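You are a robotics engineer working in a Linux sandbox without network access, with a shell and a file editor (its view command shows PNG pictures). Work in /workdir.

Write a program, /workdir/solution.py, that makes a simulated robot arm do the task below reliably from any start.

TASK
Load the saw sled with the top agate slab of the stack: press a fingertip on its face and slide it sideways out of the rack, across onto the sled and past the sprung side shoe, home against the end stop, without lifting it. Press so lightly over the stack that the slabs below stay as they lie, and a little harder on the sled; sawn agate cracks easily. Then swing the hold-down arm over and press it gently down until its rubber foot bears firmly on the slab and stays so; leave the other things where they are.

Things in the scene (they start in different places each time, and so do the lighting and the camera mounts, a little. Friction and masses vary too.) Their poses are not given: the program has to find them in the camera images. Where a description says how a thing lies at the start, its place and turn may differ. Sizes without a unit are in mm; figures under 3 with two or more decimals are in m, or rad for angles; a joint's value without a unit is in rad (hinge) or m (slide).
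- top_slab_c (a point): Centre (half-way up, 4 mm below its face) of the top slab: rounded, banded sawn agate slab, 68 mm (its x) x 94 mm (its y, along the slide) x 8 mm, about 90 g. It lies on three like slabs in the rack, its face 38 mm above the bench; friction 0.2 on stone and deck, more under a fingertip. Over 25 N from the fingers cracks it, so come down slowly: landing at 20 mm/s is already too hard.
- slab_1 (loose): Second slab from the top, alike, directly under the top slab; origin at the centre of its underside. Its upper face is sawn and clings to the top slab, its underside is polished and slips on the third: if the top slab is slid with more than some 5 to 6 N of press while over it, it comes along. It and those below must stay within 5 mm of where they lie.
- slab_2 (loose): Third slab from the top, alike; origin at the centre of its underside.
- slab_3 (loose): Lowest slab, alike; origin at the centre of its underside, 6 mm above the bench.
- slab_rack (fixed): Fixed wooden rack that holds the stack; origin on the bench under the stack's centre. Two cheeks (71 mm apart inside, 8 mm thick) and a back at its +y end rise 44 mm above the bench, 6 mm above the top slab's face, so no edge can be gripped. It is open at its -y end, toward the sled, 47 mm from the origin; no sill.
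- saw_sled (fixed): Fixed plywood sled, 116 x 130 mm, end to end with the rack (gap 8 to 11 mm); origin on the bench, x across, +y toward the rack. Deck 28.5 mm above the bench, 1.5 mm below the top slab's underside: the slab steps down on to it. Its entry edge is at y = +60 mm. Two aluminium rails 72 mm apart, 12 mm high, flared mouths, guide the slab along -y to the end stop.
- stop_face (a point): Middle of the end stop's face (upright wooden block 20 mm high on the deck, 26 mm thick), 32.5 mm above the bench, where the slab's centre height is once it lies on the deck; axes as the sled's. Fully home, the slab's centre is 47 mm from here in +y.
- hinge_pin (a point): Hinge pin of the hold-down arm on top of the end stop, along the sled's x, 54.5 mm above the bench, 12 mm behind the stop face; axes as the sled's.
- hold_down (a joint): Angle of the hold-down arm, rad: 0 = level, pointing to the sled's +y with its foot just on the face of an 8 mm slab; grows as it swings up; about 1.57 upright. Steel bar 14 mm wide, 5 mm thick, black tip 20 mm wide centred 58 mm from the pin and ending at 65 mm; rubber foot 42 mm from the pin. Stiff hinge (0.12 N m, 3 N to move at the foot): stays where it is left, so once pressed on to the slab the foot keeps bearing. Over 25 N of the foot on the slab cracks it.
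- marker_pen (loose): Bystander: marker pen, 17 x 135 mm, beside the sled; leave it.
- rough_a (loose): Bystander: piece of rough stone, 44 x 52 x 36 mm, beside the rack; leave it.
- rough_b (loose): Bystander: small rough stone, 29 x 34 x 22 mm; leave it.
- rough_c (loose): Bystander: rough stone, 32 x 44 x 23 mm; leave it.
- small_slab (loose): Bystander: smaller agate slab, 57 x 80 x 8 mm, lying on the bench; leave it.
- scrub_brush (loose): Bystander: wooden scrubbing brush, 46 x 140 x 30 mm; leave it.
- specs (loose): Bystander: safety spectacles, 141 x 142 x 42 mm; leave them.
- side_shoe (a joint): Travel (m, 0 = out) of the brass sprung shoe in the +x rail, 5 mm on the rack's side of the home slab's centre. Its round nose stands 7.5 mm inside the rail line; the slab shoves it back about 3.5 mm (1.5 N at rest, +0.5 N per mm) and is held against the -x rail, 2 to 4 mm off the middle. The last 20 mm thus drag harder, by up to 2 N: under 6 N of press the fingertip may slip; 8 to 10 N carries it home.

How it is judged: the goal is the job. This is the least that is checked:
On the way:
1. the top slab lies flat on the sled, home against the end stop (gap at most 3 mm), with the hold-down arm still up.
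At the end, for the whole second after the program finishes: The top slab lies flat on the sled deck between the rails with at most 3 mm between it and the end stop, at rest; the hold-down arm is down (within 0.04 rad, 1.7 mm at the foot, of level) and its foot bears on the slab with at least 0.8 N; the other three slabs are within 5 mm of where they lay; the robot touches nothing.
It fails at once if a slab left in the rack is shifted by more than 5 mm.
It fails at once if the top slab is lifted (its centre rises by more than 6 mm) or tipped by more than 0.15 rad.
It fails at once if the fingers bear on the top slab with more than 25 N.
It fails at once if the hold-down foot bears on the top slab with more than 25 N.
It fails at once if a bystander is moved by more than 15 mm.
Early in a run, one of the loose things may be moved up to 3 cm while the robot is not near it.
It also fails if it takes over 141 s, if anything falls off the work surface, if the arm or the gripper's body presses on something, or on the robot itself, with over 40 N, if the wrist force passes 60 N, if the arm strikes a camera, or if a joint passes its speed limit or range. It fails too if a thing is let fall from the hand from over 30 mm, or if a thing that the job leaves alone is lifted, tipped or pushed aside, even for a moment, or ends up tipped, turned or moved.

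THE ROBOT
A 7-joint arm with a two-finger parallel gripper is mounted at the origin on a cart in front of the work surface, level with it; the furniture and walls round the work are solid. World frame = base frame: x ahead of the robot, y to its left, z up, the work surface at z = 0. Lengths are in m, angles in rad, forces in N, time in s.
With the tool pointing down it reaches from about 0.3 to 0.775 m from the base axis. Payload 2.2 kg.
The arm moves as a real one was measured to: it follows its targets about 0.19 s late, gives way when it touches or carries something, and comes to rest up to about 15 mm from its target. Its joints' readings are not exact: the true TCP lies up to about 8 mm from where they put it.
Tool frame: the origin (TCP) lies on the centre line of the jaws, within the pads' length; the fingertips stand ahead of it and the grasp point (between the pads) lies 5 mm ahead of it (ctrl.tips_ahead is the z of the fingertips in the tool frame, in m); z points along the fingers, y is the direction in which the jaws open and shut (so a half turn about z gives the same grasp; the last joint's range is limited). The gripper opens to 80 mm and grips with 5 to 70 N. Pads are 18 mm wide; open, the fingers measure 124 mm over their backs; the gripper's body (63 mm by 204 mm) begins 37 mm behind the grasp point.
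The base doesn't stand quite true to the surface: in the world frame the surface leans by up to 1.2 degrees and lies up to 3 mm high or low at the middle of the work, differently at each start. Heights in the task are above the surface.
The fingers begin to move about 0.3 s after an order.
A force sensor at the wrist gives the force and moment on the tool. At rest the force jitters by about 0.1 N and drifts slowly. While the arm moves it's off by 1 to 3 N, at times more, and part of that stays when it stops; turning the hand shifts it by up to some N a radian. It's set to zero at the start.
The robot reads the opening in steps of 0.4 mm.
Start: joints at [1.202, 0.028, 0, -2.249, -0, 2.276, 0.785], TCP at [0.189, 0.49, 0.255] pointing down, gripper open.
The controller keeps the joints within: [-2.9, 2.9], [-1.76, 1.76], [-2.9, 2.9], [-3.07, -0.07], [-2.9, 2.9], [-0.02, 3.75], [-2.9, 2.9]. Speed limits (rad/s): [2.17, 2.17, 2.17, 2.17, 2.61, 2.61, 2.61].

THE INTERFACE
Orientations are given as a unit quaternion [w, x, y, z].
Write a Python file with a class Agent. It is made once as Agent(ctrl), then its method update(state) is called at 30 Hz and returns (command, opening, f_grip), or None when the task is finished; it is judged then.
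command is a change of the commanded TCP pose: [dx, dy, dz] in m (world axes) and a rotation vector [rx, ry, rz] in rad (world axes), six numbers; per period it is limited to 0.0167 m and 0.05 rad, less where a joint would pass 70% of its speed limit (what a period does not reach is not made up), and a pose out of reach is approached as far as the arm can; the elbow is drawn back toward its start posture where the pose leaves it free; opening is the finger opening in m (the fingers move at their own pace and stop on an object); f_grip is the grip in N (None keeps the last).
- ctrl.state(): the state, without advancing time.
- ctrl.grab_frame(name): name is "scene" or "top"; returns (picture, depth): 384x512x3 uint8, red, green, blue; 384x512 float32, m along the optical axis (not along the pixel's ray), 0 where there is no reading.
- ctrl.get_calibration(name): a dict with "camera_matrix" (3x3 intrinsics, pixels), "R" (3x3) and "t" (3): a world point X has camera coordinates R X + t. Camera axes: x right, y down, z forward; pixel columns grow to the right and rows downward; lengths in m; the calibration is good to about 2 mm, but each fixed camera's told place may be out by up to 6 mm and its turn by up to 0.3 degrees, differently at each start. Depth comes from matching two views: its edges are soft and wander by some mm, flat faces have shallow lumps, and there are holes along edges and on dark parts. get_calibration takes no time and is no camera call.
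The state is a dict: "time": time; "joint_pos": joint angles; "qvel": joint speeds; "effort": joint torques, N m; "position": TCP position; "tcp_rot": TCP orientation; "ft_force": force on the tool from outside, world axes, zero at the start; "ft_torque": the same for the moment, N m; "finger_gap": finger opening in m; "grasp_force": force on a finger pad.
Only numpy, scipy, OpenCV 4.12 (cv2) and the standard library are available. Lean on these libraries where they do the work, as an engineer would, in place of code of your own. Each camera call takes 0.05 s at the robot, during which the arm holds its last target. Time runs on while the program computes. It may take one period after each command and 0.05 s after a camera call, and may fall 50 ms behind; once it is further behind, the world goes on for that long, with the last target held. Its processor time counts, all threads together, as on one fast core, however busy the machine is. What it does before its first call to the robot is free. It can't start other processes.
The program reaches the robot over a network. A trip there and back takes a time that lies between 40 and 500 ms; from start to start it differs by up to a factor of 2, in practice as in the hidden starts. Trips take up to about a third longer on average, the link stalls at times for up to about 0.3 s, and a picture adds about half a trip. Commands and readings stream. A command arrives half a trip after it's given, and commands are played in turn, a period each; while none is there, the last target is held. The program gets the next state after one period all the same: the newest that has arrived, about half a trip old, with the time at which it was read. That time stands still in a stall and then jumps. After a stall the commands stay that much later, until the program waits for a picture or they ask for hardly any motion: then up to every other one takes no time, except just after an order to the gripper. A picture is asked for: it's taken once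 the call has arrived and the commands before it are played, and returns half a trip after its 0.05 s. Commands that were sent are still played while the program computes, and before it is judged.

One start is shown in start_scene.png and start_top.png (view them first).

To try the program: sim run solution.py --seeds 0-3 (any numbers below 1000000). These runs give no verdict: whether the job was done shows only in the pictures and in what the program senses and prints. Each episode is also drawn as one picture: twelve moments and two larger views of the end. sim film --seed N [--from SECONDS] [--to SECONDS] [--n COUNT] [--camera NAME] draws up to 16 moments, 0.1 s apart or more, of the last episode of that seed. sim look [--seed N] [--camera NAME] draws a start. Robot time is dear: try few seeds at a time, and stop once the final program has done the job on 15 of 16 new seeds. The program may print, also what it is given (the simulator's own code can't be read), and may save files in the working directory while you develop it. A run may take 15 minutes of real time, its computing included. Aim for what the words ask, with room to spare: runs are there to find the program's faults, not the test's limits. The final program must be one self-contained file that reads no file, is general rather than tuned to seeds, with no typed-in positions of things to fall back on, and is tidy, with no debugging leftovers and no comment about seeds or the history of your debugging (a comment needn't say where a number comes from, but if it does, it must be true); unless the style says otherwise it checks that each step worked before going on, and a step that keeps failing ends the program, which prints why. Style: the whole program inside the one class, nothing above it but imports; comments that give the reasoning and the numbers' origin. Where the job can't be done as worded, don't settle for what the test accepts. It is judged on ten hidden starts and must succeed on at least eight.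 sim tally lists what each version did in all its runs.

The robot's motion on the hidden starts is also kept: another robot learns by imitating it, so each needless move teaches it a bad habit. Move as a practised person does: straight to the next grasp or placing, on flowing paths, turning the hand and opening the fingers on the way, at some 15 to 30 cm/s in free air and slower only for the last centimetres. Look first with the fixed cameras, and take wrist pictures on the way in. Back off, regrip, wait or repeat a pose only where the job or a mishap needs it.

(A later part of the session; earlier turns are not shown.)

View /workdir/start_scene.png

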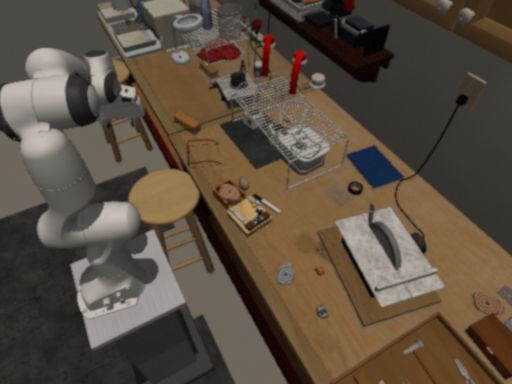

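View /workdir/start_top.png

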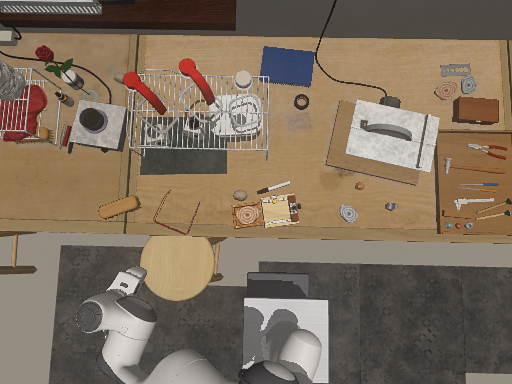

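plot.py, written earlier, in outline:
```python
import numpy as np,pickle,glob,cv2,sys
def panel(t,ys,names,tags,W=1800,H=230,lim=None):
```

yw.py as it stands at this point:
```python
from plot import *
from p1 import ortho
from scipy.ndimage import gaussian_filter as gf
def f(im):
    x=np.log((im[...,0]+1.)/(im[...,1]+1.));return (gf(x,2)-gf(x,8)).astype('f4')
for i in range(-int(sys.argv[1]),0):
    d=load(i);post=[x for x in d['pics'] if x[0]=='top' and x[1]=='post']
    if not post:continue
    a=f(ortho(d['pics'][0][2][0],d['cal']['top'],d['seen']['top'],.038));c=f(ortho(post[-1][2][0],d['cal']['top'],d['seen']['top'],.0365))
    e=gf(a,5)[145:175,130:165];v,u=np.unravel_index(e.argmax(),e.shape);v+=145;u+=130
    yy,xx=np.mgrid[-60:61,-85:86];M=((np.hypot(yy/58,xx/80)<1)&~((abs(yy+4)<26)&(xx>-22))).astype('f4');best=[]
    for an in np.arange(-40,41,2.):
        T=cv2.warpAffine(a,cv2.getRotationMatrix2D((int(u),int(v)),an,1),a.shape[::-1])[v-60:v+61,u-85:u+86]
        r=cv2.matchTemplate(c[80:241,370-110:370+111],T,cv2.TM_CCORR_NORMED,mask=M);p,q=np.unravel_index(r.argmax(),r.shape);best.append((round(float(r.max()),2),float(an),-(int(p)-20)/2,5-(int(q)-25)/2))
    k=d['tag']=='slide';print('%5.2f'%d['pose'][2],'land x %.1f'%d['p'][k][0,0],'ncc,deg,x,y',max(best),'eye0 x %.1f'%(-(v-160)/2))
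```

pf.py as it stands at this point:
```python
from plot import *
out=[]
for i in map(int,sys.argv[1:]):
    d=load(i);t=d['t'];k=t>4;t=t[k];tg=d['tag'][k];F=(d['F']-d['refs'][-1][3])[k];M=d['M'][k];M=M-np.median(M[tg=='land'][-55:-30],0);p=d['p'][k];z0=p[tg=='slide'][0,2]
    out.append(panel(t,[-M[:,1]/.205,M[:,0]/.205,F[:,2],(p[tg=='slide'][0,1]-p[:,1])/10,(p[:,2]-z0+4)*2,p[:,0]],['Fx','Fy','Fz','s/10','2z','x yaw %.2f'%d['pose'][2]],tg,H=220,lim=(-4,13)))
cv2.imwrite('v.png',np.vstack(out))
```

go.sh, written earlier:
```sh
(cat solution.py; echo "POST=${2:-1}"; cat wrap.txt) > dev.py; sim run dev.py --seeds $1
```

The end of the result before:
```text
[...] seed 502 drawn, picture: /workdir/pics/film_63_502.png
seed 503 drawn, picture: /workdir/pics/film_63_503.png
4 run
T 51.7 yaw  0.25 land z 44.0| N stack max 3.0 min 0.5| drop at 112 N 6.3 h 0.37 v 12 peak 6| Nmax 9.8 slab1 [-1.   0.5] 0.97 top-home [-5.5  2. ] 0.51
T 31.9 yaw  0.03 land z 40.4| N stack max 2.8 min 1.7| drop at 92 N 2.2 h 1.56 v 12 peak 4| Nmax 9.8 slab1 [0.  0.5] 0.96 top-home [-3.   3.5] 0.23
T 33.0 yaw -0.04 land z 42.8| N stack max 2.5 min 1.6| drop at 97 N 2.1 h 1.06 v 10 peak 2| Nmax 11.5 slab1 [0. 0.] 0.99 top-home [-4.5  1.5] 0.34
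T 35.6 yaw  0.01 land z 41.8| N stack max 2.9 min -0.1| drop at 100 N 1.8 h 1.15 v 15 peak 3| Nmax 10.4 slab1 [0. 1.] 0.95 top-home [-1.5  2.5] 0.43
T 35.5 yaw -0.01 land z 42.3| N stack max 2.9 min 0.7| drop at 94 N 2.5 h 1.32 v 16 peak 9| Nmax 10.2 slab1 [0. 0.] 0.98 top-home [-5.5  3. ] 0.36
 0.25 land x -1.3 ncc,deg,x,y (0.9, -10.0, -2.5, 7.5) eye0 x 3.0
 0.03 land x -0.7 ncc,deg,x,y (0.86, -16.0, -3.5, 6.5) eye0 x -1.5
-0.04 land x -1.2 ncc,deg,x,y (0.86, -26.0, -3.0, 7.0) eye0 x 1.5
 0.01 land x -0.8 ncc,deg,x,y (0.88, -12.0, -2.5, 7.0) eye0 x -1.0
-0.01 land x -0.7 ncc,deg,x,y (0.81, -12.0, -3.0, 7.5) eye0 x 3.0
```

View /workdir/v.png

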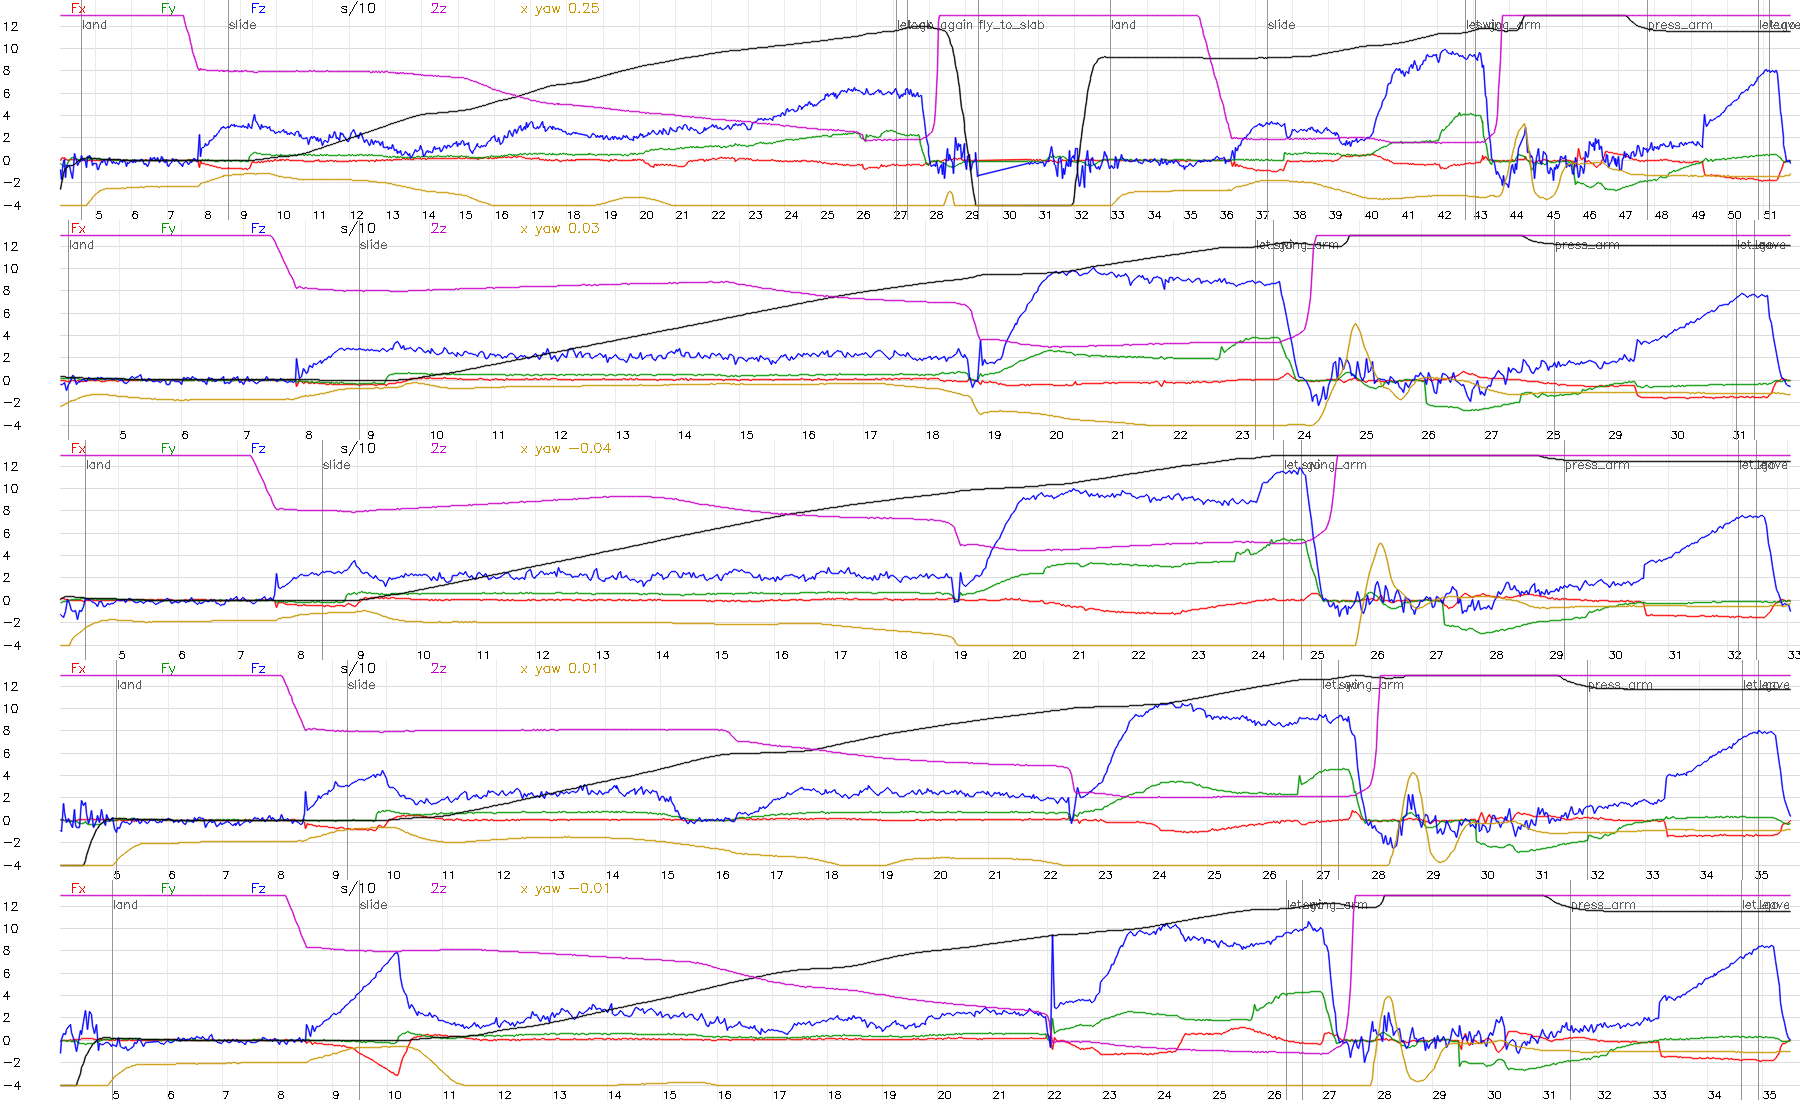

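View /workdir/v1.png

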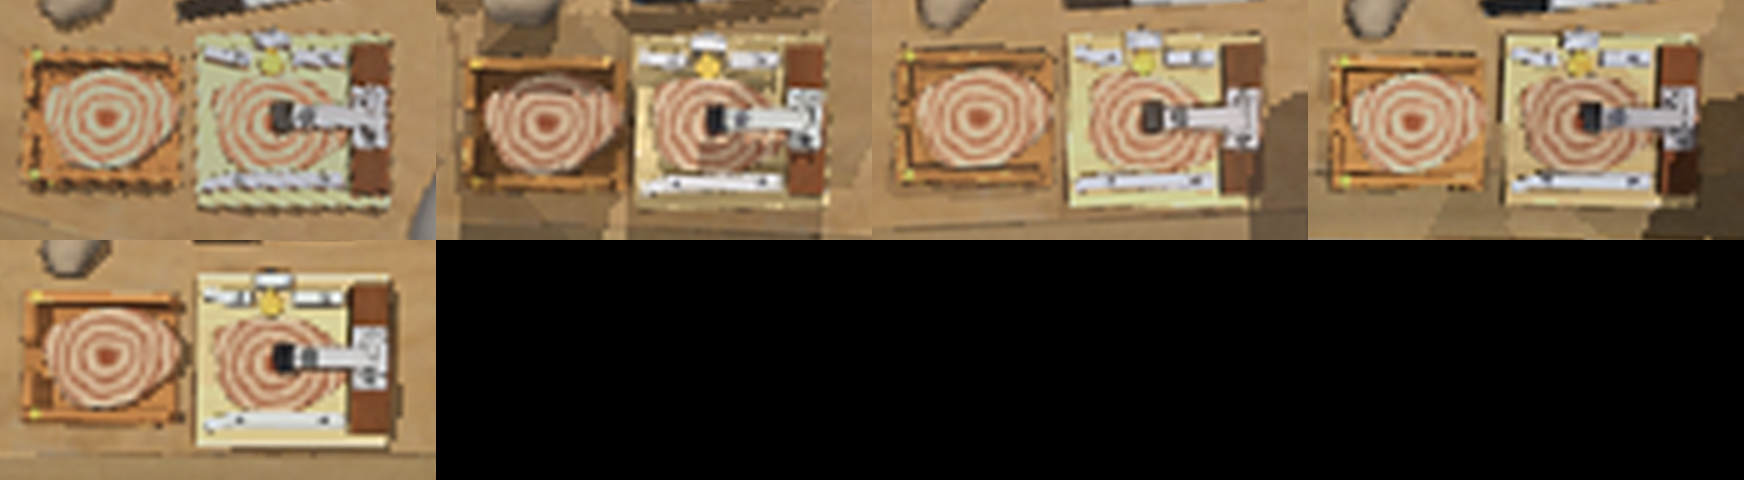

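```bash
cd /workdir && cat > l5.py <<'E'
from plot import *
d=load(-1);t=d['t'];F=d['F']-d['refs'][-1][3];p=d['p']
for j in np.nonzero((t>7.8)&(t<11.2))[0][::2]:
    print('%d %.2f %s sentz %.2f ref z %.2f z %.2f x %.2f F'%(j,t[j],d['tag'][j],d['log'][j][1][2]*1e3,d['refs'][j][0][2]*1e3,p[j,2],p[j,0]),F[j].round(1),d['log'][j][2]['effort'][[1,3,5]].round(2))
j=np.arange(len(t));print((t-j/30)[::30].round(2))
E
python l5.py
```

```text
182 7.84 land sentz 51.81 ref z 41.80 z 46.63 x -1.99 F [-0.1  0.1 -0. ] [-32.54  14.88   2.8 ]
184 7.91 land sentz 51.40 ref z 41.40 z 46.22 x -2.00 F [ 0.1  0.  -0.1] [-32.59  14.85   2.76]
186 7.97 land sentz 51.00 ref z 41.00 z 45.82 x -1.99 F [-0.1 -0.1  0. ] [-32.65  14.81   2.74]
188 8.03 land sentz 50.60 ref z 40.60 z 45.47 x -2.00 F [ 0.1 -0.1 -0.3] [-32.64  14.84   2.82]
190 8.11 land sentz 50.20 ref z 40.20 z 45.01 x -2.00 F [ 0. -0. -0.] [-32.69  14.81   2.81]
192 8.16 land sentz 49.79 ref z 39.80 z 44.72 x -2.00 F [ 0.2 -0.  -0.3] [-32.7   14.77   2.8 ]
194 8.23 land sentz 49.39 ref z 39.40 z 44.27 x -2.00 F [ 0.2  0.2 -0. ] [-32.71  14.78   2.83]
196 8.31 land sentz 48.99 ref z 39.00 z 43.83 x -1.98 F [ 0.  -0.  -0.2] [-32.71  14.68   2.82]
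198 8.38 land sentz 48.59 ref z 38.60 z 43.43 x -1.99 F [0.  0.  0.1] [-32.75  14.69   2.77]
200 8.44 land sentz 48.19 ref z 38.20 z 43.04 x -1.98 F [ 0.1 -0.1 -0.2] [-32.74  14.69   2.76]
202 8.51 land sentz 47.78 ref z 37.80 z 42.63 x -1.98 F [-0.2  0.5 -0.1] [-32.75  14.71   2.81]
204 8.57 land sentz 47.38 ref z 37.40 z 42.47 x -1.85 F [-0.4  0.   1. ] [-32.43  14.48   2.69]
206 8.64 land sentz 46.98 ref z 37.00 z 42.49 x -1.68 F [-0.2  0.1  1.3] [-32.33  14.47   2.75]
208 8.70 land sentz 46.58 ref z 36.60 z 42.47 x -1.63 F [-0.3  0.2  1.2] [-32.25  14.45   2.79]
210 8.78 land sentz 46.38 ref z 36.40 z 42.47 x -1.53 F [-0.4  0.1  1.3] [-32.1   14.41   2.73]
212 8.84 land sentz 46.38 ref z 36.40 z 42.46 x -1.45 F [-0.4  0.2  1.7] [-31.98  14.33   2.71]
214 8.90 land sentz 46.38 ref z 36.40 z 42.44 x -1.37 F [-0.6  0.1  1.9] [-31.94  14.3    2.75]
216 8.97 land sentz 46.38 ref z 36.40 z 42.41 x -1.27 F [-0.5  0.2  2.2] [-31.78  14.27   2.68]
218 9.03 land sentz 46.38 ref z 36.40 z 42.41 x -1.20 F [-0.4 -0.1  2.4] [-31.69  14.2    2.67]
220 9.11 land sentz 46.38 ref z 36.40 z 42.38 x -1.09 F [-0.8 -0.1  2.5] [-31.61  14.16   2.64]
222 9.16 land sentz 46.38 ref z 36.40 z 42.38 x -1.01 F [-0.6 -0.1  2.8] [-31.46  14.05   2.62]
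224 9.24 land sentz 46.38 ref z 36.40 z 42.36 x -0.89 F [-0.7 -0.2  3.1] [-31.34  14.03   2.59]
226 9.30 land sentz 46.38 ref z 36.40 z 42.36 x -0.82 F [-0.5 -0.2  3.4] [-31.29  13.93   2.62]
228 9.38 land sentz 46.38 ref z 36.40 z 42.37 x -0.70 F [-0.9 -0.   3.6] [-31.13  13.9    2.59]
230 9.43 land sentz 46.38 ref z 36.40 z 42.35 x -0.68 F [-1.1 -0.1  4. ] [-31.05  13.88   2.59]
232 9.49 slide sentz 50.57 ref z 42.33 z 42.33 x -0.69 F [-1.1 -0.2  4.3] [-31.05  13.92   2.62]
234 9.57 slide sentz 53.00 ref z 42.33 z 42.33 x -0.65 F [-1.4 -0.1  4.8] [-31.04  13.87   2.61]
236 9.63 slide sentz 54.37 ref z 42.33 z 42.34 x -0.64 F [-1.6 -0.2  5. ] [-31.02  13.86   2.6 ]
238 9.70 slide sentz 55.15 ref z 42.34 z 42.34 x -0.62 F [-1.6 -0.2  5.4] [-31.06  13.86   2.59]
240 9.78 slide sentz 55.58 ref z 42.33 z 42.32 x -0.62 F [-1.9 -0.3  5.6] [-31.08  13.92   2.59]
242 9.84 slide sentz 55.81 ref z 42.32 z 42.30 x -0.63 F [-2.1 -0.4  6.1] [-31.07  13.86   2.57]
244 9.91 slide sentz 55.94 ref z 42.31 z 42.32 x -0.60 F [-2.3 -0.3  6.5] [-31.06  13.85   2.63]
246 9.97 slide sentz 56.02 ref z 42.31 z 42.30 x -0.60 F [-2.3 -0.3  6.8] [-31.06  13.9    2.57]
248 10.03 slide sentz 56.28 ref z 42.31 z 42.30 x -0.60 F [-2.4 -0.4  7.1] [-31.02  13.88   2.59]
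250 10.11 slide sentz 56.52 ref z 42.30 z 42.30 x -0.58 F [-2.8 -0.5  7.6] [-31.06  13.86   2.64]
252 10.18 slide sentz 56.75 ref z 42.30 z 42.30 x -0.56 F [-2.7 -0.2  7.8] [-31.59  13.66   2.5 ]
254 10.23 slide sentz 56.98 ref z 42.30 z 42.32 x -0.56 F [-2.2  0.2  5.6] [-32.49  13.04   2.31]
256 10.31 slide sentz 57.21 ref z 42.32 z 42.34 x -0.54 F [-1.1  0.2  4.3] [-32.96  12.63   2.3 ]
258 10.37 slide sentz 57.45 ref z 42.33 z 42.35 x -0.56 F [-0.6  0.4  3.6] [-33.19  12.45   2.24]
260 10.43 slide sentz 57.66 ref z 42.34 z 42.34 x -0.66 F [-0.4  0.3  3.2] [-33.33  12.33   2.28]
262 10.51 slide sentz 57.79 ref z 42.35 z 42.33 x -0.78 F [0.3 0.3 2.5] [-33.34  12.29   2.32]
264 10.57 slide sentz 57.87 ref z 42.35 z 42.37 x -0.89 F [-0.   0.2  2.6] [-33.44  12.27   2.28]
266 10.63 slide sentz 57.91 ref z 42.34 z 42.33 x -1.17 F [0.4 0.2 2.4] [-33.35  12.31   2.28]
268 10.70 slide sentz 57.94 ref z 42.35 z 42.34 x -1.44 F [0.2 0.1 2.2] [-33.43  12.28   2.38]
270 10.77 slide sentz 57.96 ref z 42.34 z 42.35 x -1.72 F [0.3 0.6 2.5] [-33.49  12.33   2.38]
272 10.84 slide sentz 57.97 ref z 42.35 z 42.36 x -2.07 F [0.4 0.4 2.2] [-33.54  12.37   2.45]
274 10.91 slide sentz 57.98 ref z 42.36 z 42.36 x -2.39 F [0.4 0.1 2.1] [-33.63  12.43   2.44]
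276 10.97 slide sentz 57.96 ref z 42.36 z 42.37 x -2.71 F [0.4 0.1 1.8] [-33.62  12.44   2.47]
278 11.03 slide sentz 57.93 ref z 42.37 z 42.37 x -2.99 F [ 0.2 -0.   1.7] [-33.74  12.52   2.47]
280 11.10 slide sentz 57.89 ref z 42.38 z 42.40 x -3.27 F [0.2 0.1 1.6] [-33.78  12.54   2.53]
282 11.18 slide sentz 57.83 ref z 42.38 z 42.39 x -3.57 F [0.2 0.  1.4] [-33.81  12.6    2.55]
[0.   1.77 1.78 1.77 1.6  1.77 1.78 1.78 1.78 1.77 1.77 1.78 1.77 1.77
 1.77 1.77 1.77 1.77 1.77 1.77 1.77 1.77 1.77 1.76 1.77 1.76 1.77 1.76
 1.77 1.77 1.77 1.77 1.77 1.77]
```

```bash
cd /workdir && md5sum solution.py; sh go.sh 504-507 1; python yw.py 4; python ev.py 4 s; cp v.png v1.png; python pf.py -4 -3 -2 -1
```

View /workdir/v.png

View /workdir/v1.png

```text
e0fb956bf983db6cd2c99fda993b1147  solution.py
seed 504: ran (39.88 s, 0.68 s of it while the program computed)
  peaks (forces smoothed over 0.04 s; joint_speed as a share of its limit): {'wrist_N': 10.86, 'joint_speed': 0.38}
  printed:
    yaw 0.142 apart [2.4 8.7 0. ]
    slide from 116.5 land [ -1.1 115.2  39.8] end [-8.9 -8.4 36.3] home True
    arm 1.74 level err -0.19 [-1.2  0.3  7.5] True
    finished at 35.5
seed 505: ran (37.41 s, 0.62 s of it while the program computed)
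  peaks (forces smoothed over 0.04 s; joint_speed as a share of its limit): {'wrist_N': 10.39, 'joint_speed': 0.32}
  printed:
    yaw -0.117 apart [8.2 6.3 0. ]
    slide from 116.5 land [ -0.7 115.1  38.2] end [-6.4 -2.7 35.6] home True
    arm 1.78 level err -0.04 [-1.6 -0.7  7.6] True
    finished at 32.9
seed 506: ran (35.04 s, 0.61 s of it while the program computed)
  peaks (forces smoothed over 0.04 s; joint_speed as a share of its limit): {'wrist_N': 9.73, 'joint_speed': 0.31}
  printed:
    yaw -0.115 apart [-5.7 -4.4  0. ]
    slide from 116.5 land [ -0.7 122.1  40.2] end [-3.6  0.1 38.8] home True
    arm 1.54 level err -0.16 [-1.6 -0.4  7.3] True
    finished at 31.0
seed 507: ran (38.01 s, 0.76 s of it while the program computed)
  peaks (forces smoothed over 0.04 s; joint_speed as a share of its limit): {'wrist_N': 10.78, 'joint_speed': 0.32}
  printed:
    yaw -0.029 apart [-1.2  4.   0. ]
    slide from 116.5 land [ -0.2 120.4  37.2] end [-4.8 -2.2 34.5] home True
    arm 1.58 level err -0.13 [-2.  -0.4  7.4] True
    finished at 33.5
seed 504 drawn, picture: /workdir/pics/film_67_504.png
seed 505 drawn, picture: /workdir/pics/film_67_505.png
seed 506 drawn, picture: /workdir/pics/film_67_506.png
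seed 507 drawn, picture: /workdir/pics/film_67_507.png
4 run
-0.12 land x -0.7 ncc,deg,x,y (0.89, -10.0, -2.5, 8.0) eye0 x 0.5
-0.11 land x -0.7 ncc,deg,x,y (0.86, -20.0, -3.0, 5.5) eye0 x -1.5
-0.03 land x -0.3 ncc,deg,x,y (0.9, -14.0, -4.5, 7.5) eye0 x -3.5
 0.14 land x -1.2 ncc,deg,x,y (0.85, -22.0, -3.0, 5.5) eye0 x 0.5
T 32.9 yaw -0.12 land z 43.2| N stack max 2.5 min 1.8| drop at 96 N 4.8 h 1.22 v 16 peak 4| Nmax 9.8 slab1 [ 1.  -1.5] 0.97 top-home [-3.5  1.5] 0.3
T 30.9 yaw -0.11 land z 45.2| N stack max 2.6 min 1.6| drop at 94 N 2.2 h 1.39 v 8 peak 2| Nmax 9.7 slab1 [0.5 0. ] 0.99 top-home [-1.   2.5] 0.24
T 33.5 yaw -0.03 land z 42.2| N stack max 2.7 min 1.1| drop at 96 N 2.2 h 1.41 v 8 peak 1| Nmax 10.1 slab1 [-1.5 -2. ] 0.93 top-home [-1.5 -0.5] 0.31
T 35.4 yaw  0.14 land z 44.8| N stack max 2.8 min -0.1| drop at 98 N 2.4 h 0.92 v 14 peak 5| Nmax 10.2 slab1 [0.5 0. ] 0.99 top-home [-3.5  3. ] 0.34
```

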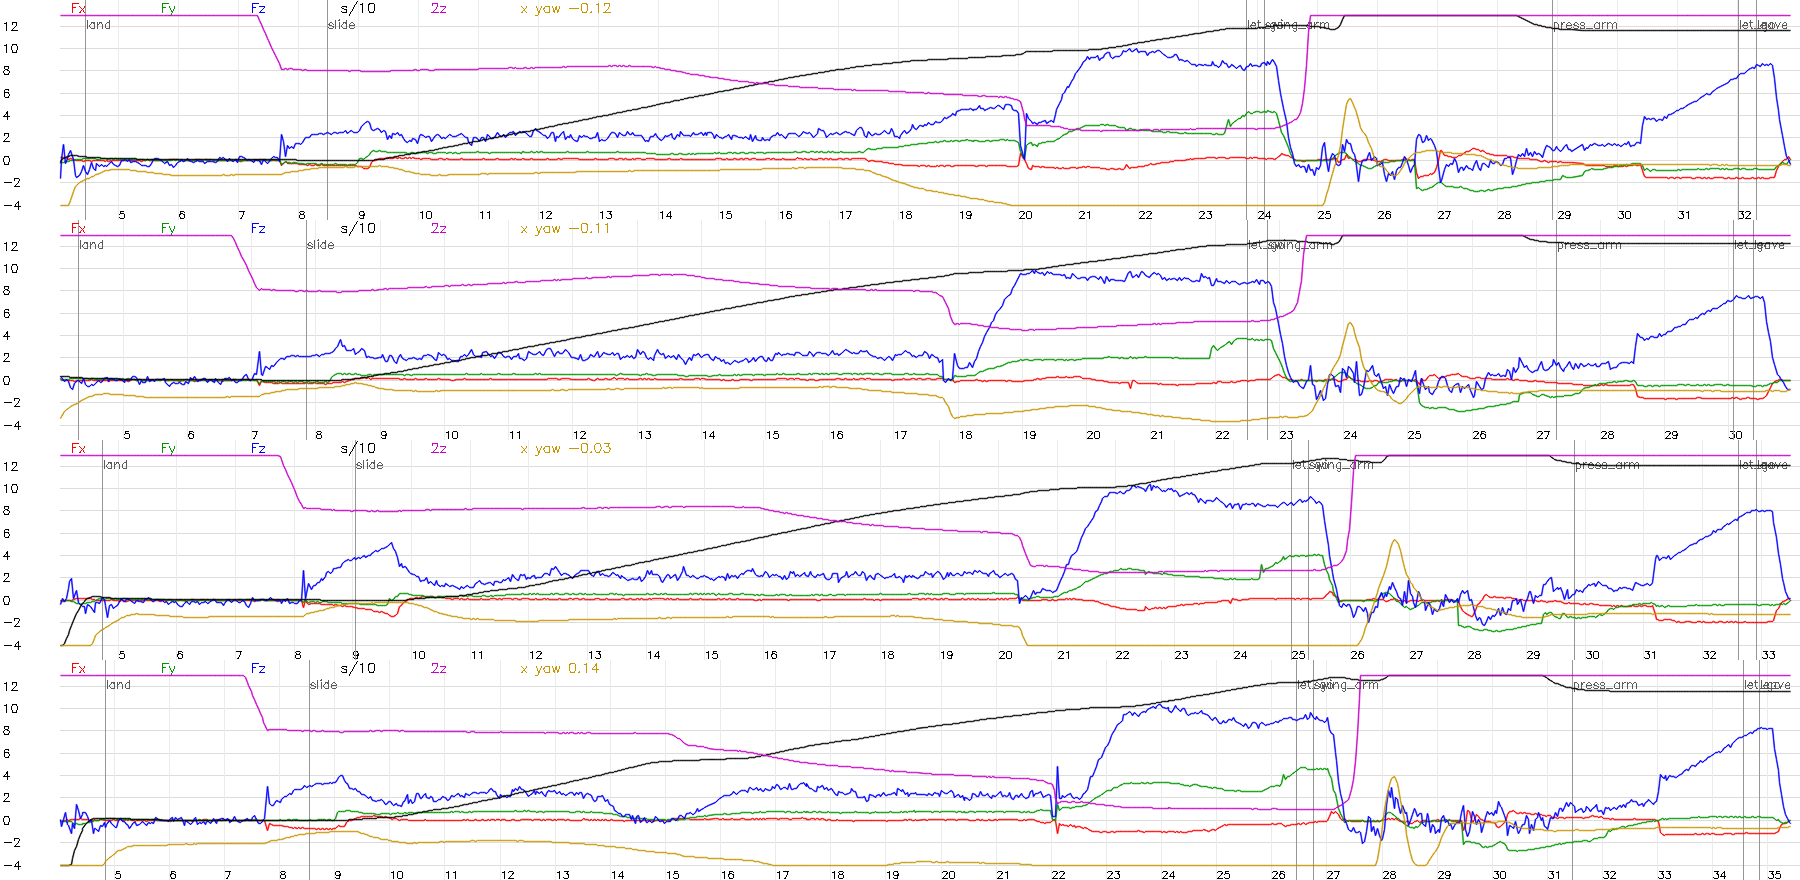

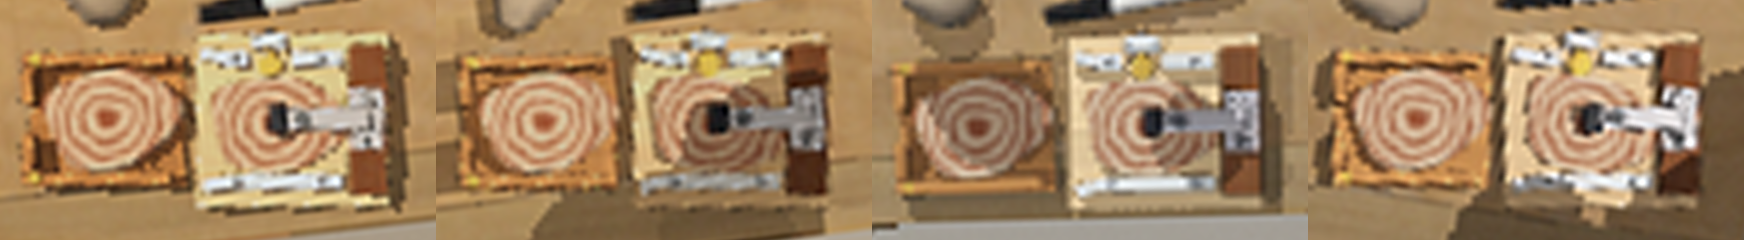

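```bash
cd /workdir && sim run solution.py --seeds 508-511
```

```text
seed 508: ran (34.61 s, 0.52 s of it while the program computed)
  peaks (forces smoothed over 0.04 s; joint_speed as a share of its limit): {'wrist_N': 10.09, 'joint_speed': 0.28}
seed 509: ran (34.68 s, 0.66 s of it while the program computed)
  peaks (forces smoothed over 0.04 s; joint_speed as a share of its limit): {'wrist_N': 10.45, 'joint_speed': 0.35}
seed 510: ran (42.91 s, 0.68 s of it while the program computed)
  peaks (forces smoothed over 0.04 s; joint_speed as a share of its limit): {'wrist_N': 10.7, 'joint_speed': 0.31}
seed 511: ran (34.87 s, 0.58 s of it while the program computed)
  peaks (forces smoothed over 0.04 s; joint_speed as a share of its limit): {'wrist_N': 9.96, 'joint_speed': 0.38}
seed 508 drawn, picture: /workdir/pics/film_71_508.png
seed 509 drawn, picture: /workdir/pics/film_71_509.png
seed 510 drawn, picture: /workdir/pics/film_71_510.png
seed 511 drawn, picture: /workdir/pics/film_71_511.png
4 run
```

View /workdir/pics/film_71_510.png

View /workdir/pics/film_71_508.png

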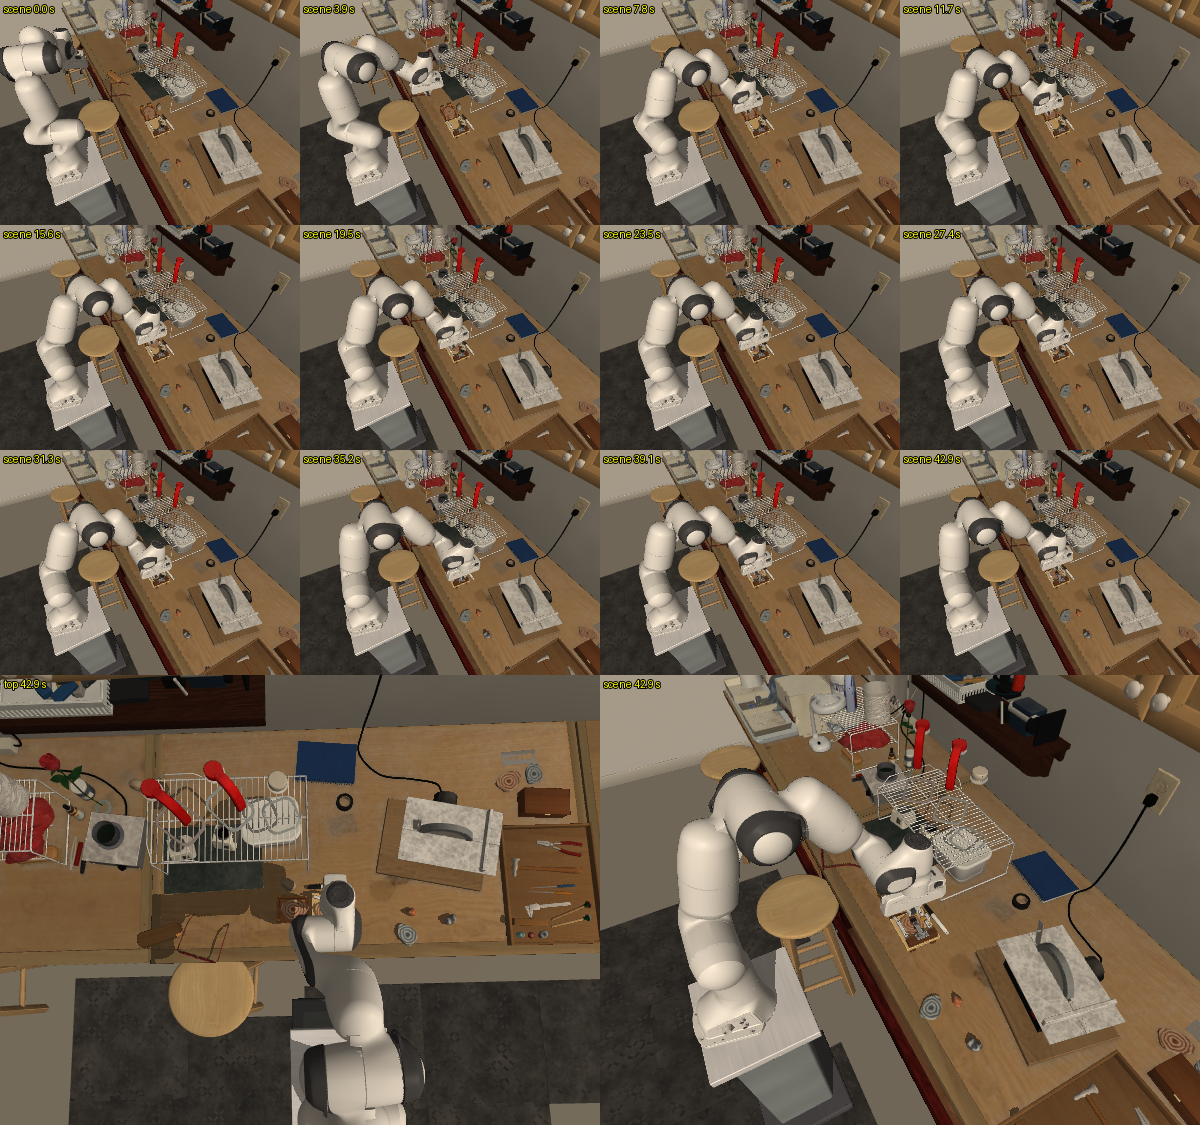

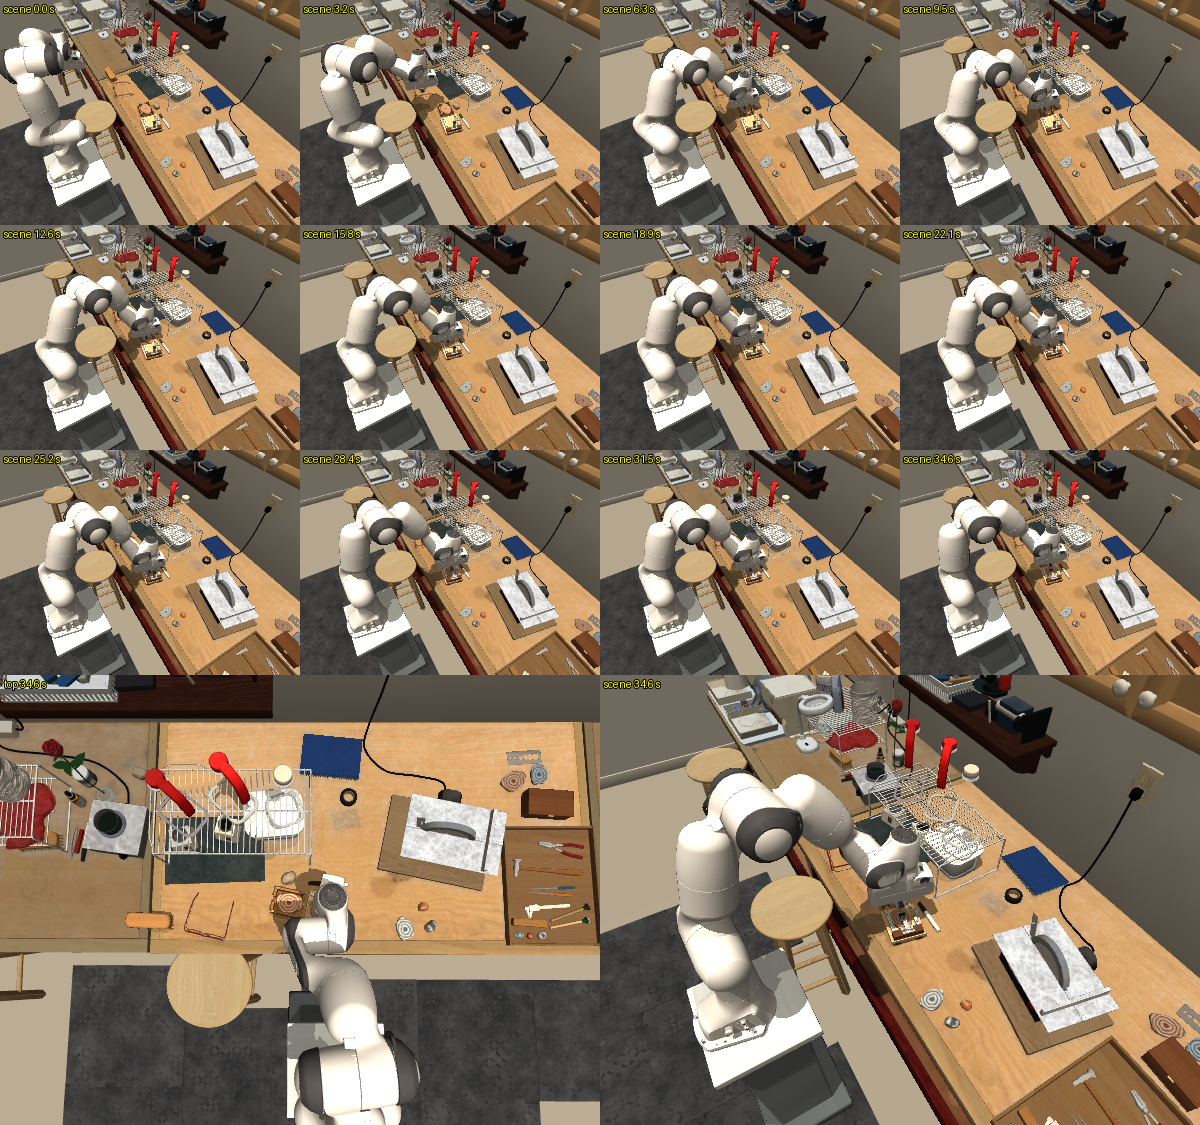

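```bash
cd /workdir && python - <<'E'
import cv2,numpy as np
R=[]
for s in range(508,512):
    im=cv2.imread('pics/film_71_%d.png'%s)
    f=lambda c:cv2.resize((255*(c/255)**.7).astype('u1'),(440,440),interpolation=cv2.INTER_CUBIC)
    R.append(np.vstack([f(im[870:970,865:965]),f(im[850:950,250:350])]))
cv2.imwrite('v2.png',np.hstack(R))
E
sh go.sh 512-515 1; python yw.py 4; python ev.py 4 s; cp v.png v1.png; python pf.py -4 -3 -2 -1; sim tally | tail -4
```

View /workdir/v2.png

View /workdir/v.png

View /workdir/v1.png

```text
seed 512: ran (36.46 s, 0.73 s of it while the program computed)
  peaks (forces smoothed over 0.04 s; joint_speed as a share of its limit): {'wrist_N': 10.29, 'joint_speed': 0.29}
  printed:
    yaw -0.166 apart [ 0.7 -6.3  0. ]
    slide from 116.5 land [ -0.9 121.4  39.5] end [-6.6 -0.3 37.6] home True
    arm 1.56 level err -0.17 [-1.5 -0.4  7.4] True
    finished at 32.2
seed 513: ran (37.08 s, 0.62 s of it while the program computed)
  peaks (forces smoothed over 0.04 s; joint_speed as a share of its limit): {'wrist_N': 10.1, 'joint_speed': 0.32}
  printed:
    yaw -0.064 apart [7.4 6.9 0. ]
    slide from 116.5 land [ -1.3 115.5  38. ] end [-7.5 -8.4 34.1] home True
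    arm 1.86 level err -0.24 [-1.3  0.   7.2] True
    finished at 32.9
seed 514: ran (38.08 s, 0.57 s of it while the program computed)
  peaks (forces smoothed over 0.04 s; joint_speed as a share of its limit): {'wrist_N': 10.44, 'joint_speed': 0.31}
  printed:
    yaw -0.069 apart [6.4 0.4 0. ]
    slide from 116.5 land [ -0.2 121.4  36.8] end [-3.9  1.3 34.4] home True
    arm 1.56 level err -0.31 [-1.2 -0.3  7.3] True
    finished at 33.4
seed 515: ran (36.32 s, 0.56 s of it while the program computed)
  peaks (forces smoothed over 0.04 s; joint_speed as a share of its limit): {'wrist_N': 9.96, 'joint_speed': 0.38}
  printed:
    yaw 0.258 apart [ 9.9 -1.9  0. ]
    slide from 116.5 land [ -1.8 120.5  37.1] end [-6.5  0.8 32.1] home True
    arm 1.58 level err -0.34 [-1.5  0.6  7.5] True
    finished at 32.2
seed 512 drawn, picture: /workdir/pics/film_75_512.png
seed 513 drawn, picture: /workdir/pics/film_75_513.png
seed 514 drawn, picture: /workdir/pics/film_75_514.png
seed 515 drawn, picture: /workdir/pics/film_75_515.png
4 run
-0.06 land x -1.3 ncc,deg,x,y (0.86, -16.0, -2.5, 6.5) eye0 x 0.5
-0.07 land x -0.3 ncc,deg,x,y (0.88, -20.0, -2.5, 6.5) eye0 x -2.0
 0.26 land x -1.9 ncc,deg,x,y (0.85, -22.0, -4.0, 6.0) eye0 x -2.5
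-0.17 land x -0.9 ncc,deg,x,y (0.87, -12.0, -1.5, 7.5) eye0 x 1.0
T 32.9 yaw -0.06 land z 43.0| N stack max 2.5 min 1.8| drop at 95 N 2.6 h 1.19 v 8 peak 2| Nmax 9.7 slab1 [ 0. -2.] 0.94 top-home [-3.  0.] 0.36
T 33.3 yaw -0.07 land z 41.8| N stack max 2.6 min 1.6| drop at 94 N 2.2 h 1.22 v 8 peak 2| Nmax 10.0 slab1 [0.5 1. ] 0.98 top-home [-1.   4.5] 0.35
T 32.2 yaw  0.26 land z 42.1| N stack max 2.6 min 1.0| drop at 92 N 2.1 h 1.40 v 16 peak 8| Nmax 9.6 slab1 [1.  2.5] 0.96 top-home [-1.5  4.5] 0.3
T 32.1 yaw -0.17 land z 44.5| N stack max 2.6 min 1.7| drop at 96 N 2.7 h 1.22 v 10 peak 2| Nmax 9.5 slab1 [ 0.5 -2.5] 0.96 top-home [-3.  0.] 0.34
version 14, dev.py: 4 runs, on seeds 202,301,305-306; peak wrist force 12 N, highest fall 0 mm, largest shift of a thing to be left alone 0 mm
version 15, dev.py: 7 runs, on seeds 400-406; peak wrist force 11 N, highest fall 0 mm, largest shift of a thing to be left alone 0 mm
version 16, dev.py: 13 runs, on seeds 403,500-507,512-515; peak wrist force 13 N, highest fall 0 mm, largest shift of a thing to be left alone 0 mm
version 17, solution.py as it stands: 4 runs, on seeds 508-511; peak wrist force 11 N, highest fall 0 mm, largest shift of a thing to be left alone 0 mm
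```

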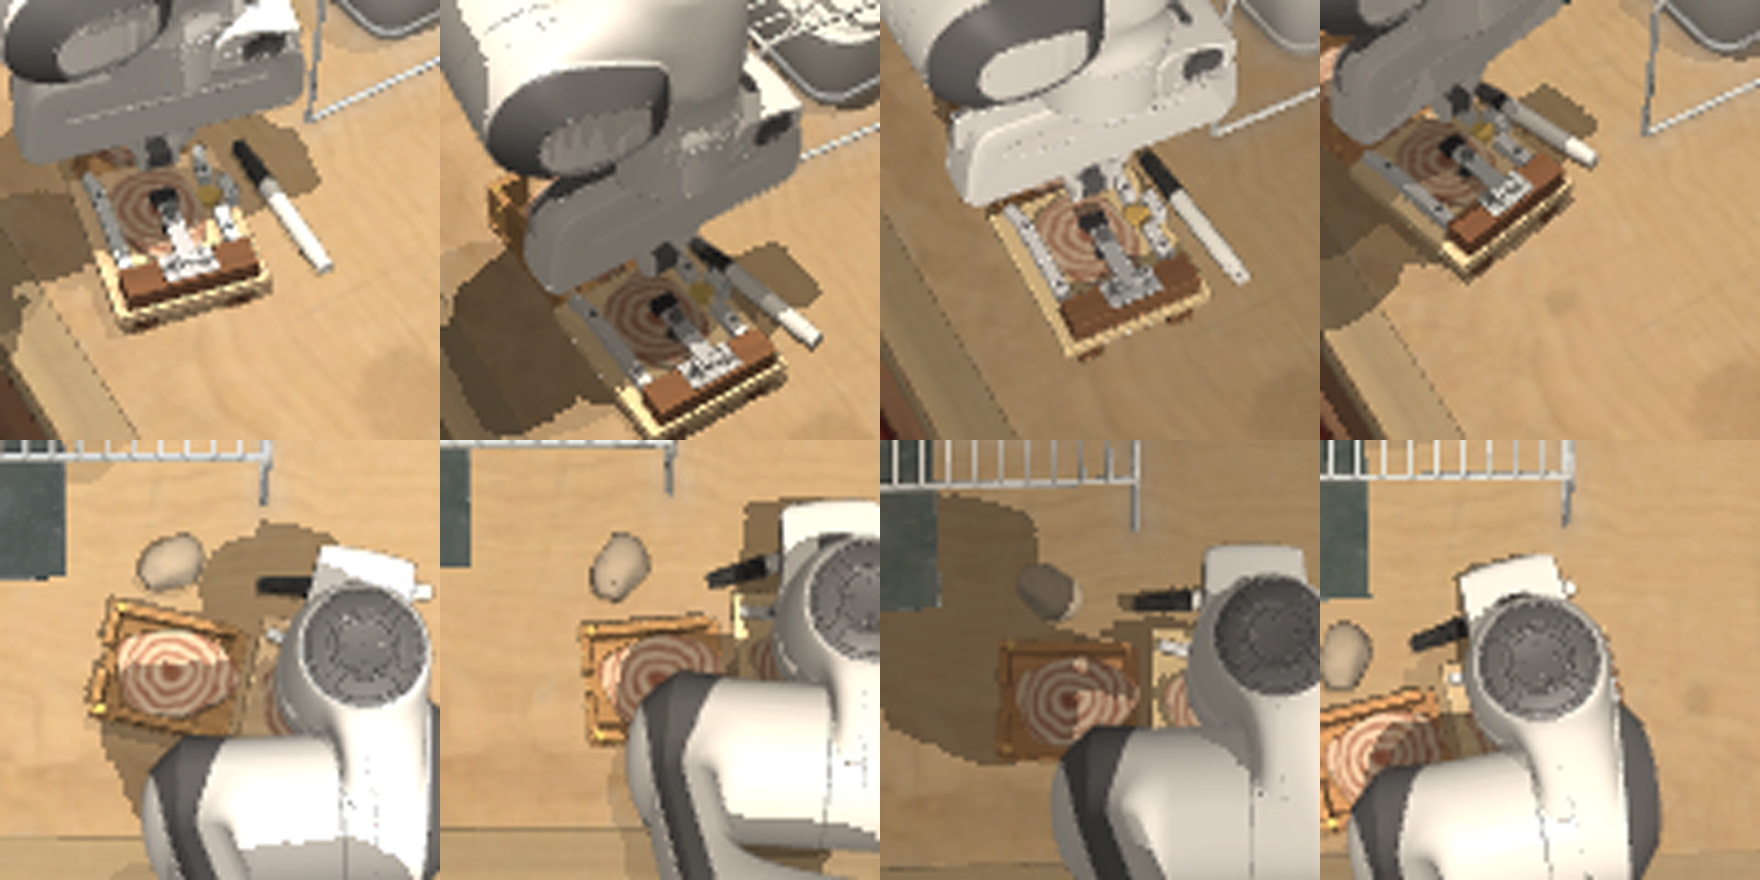

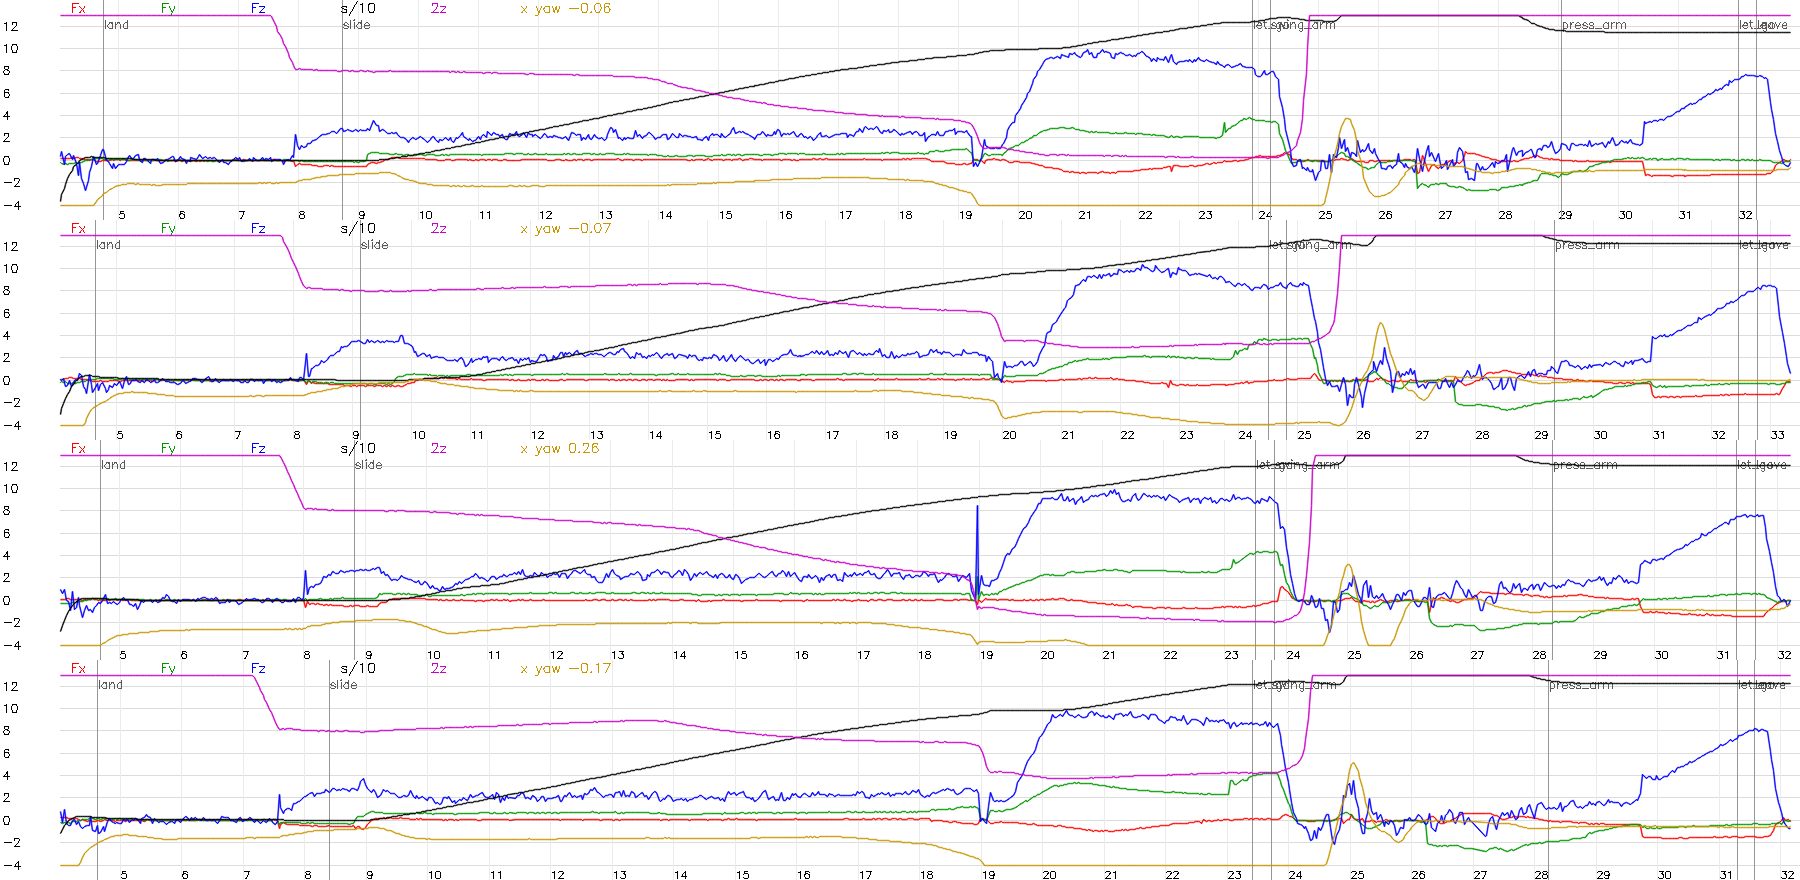

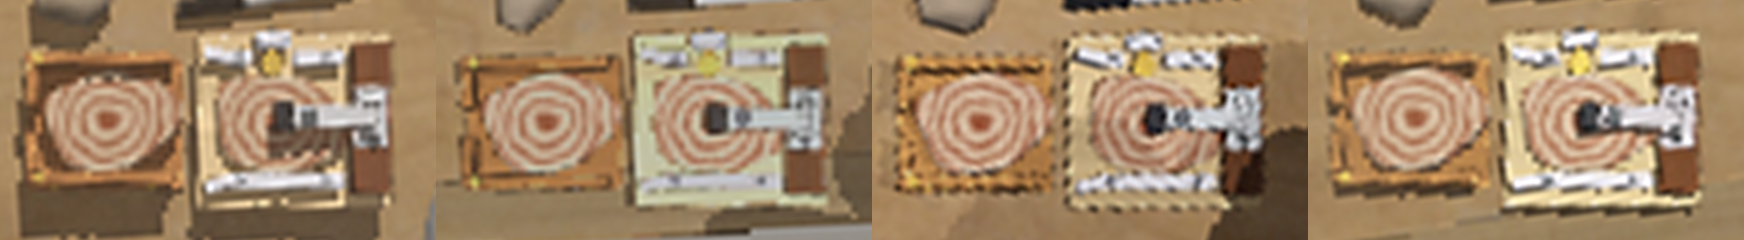

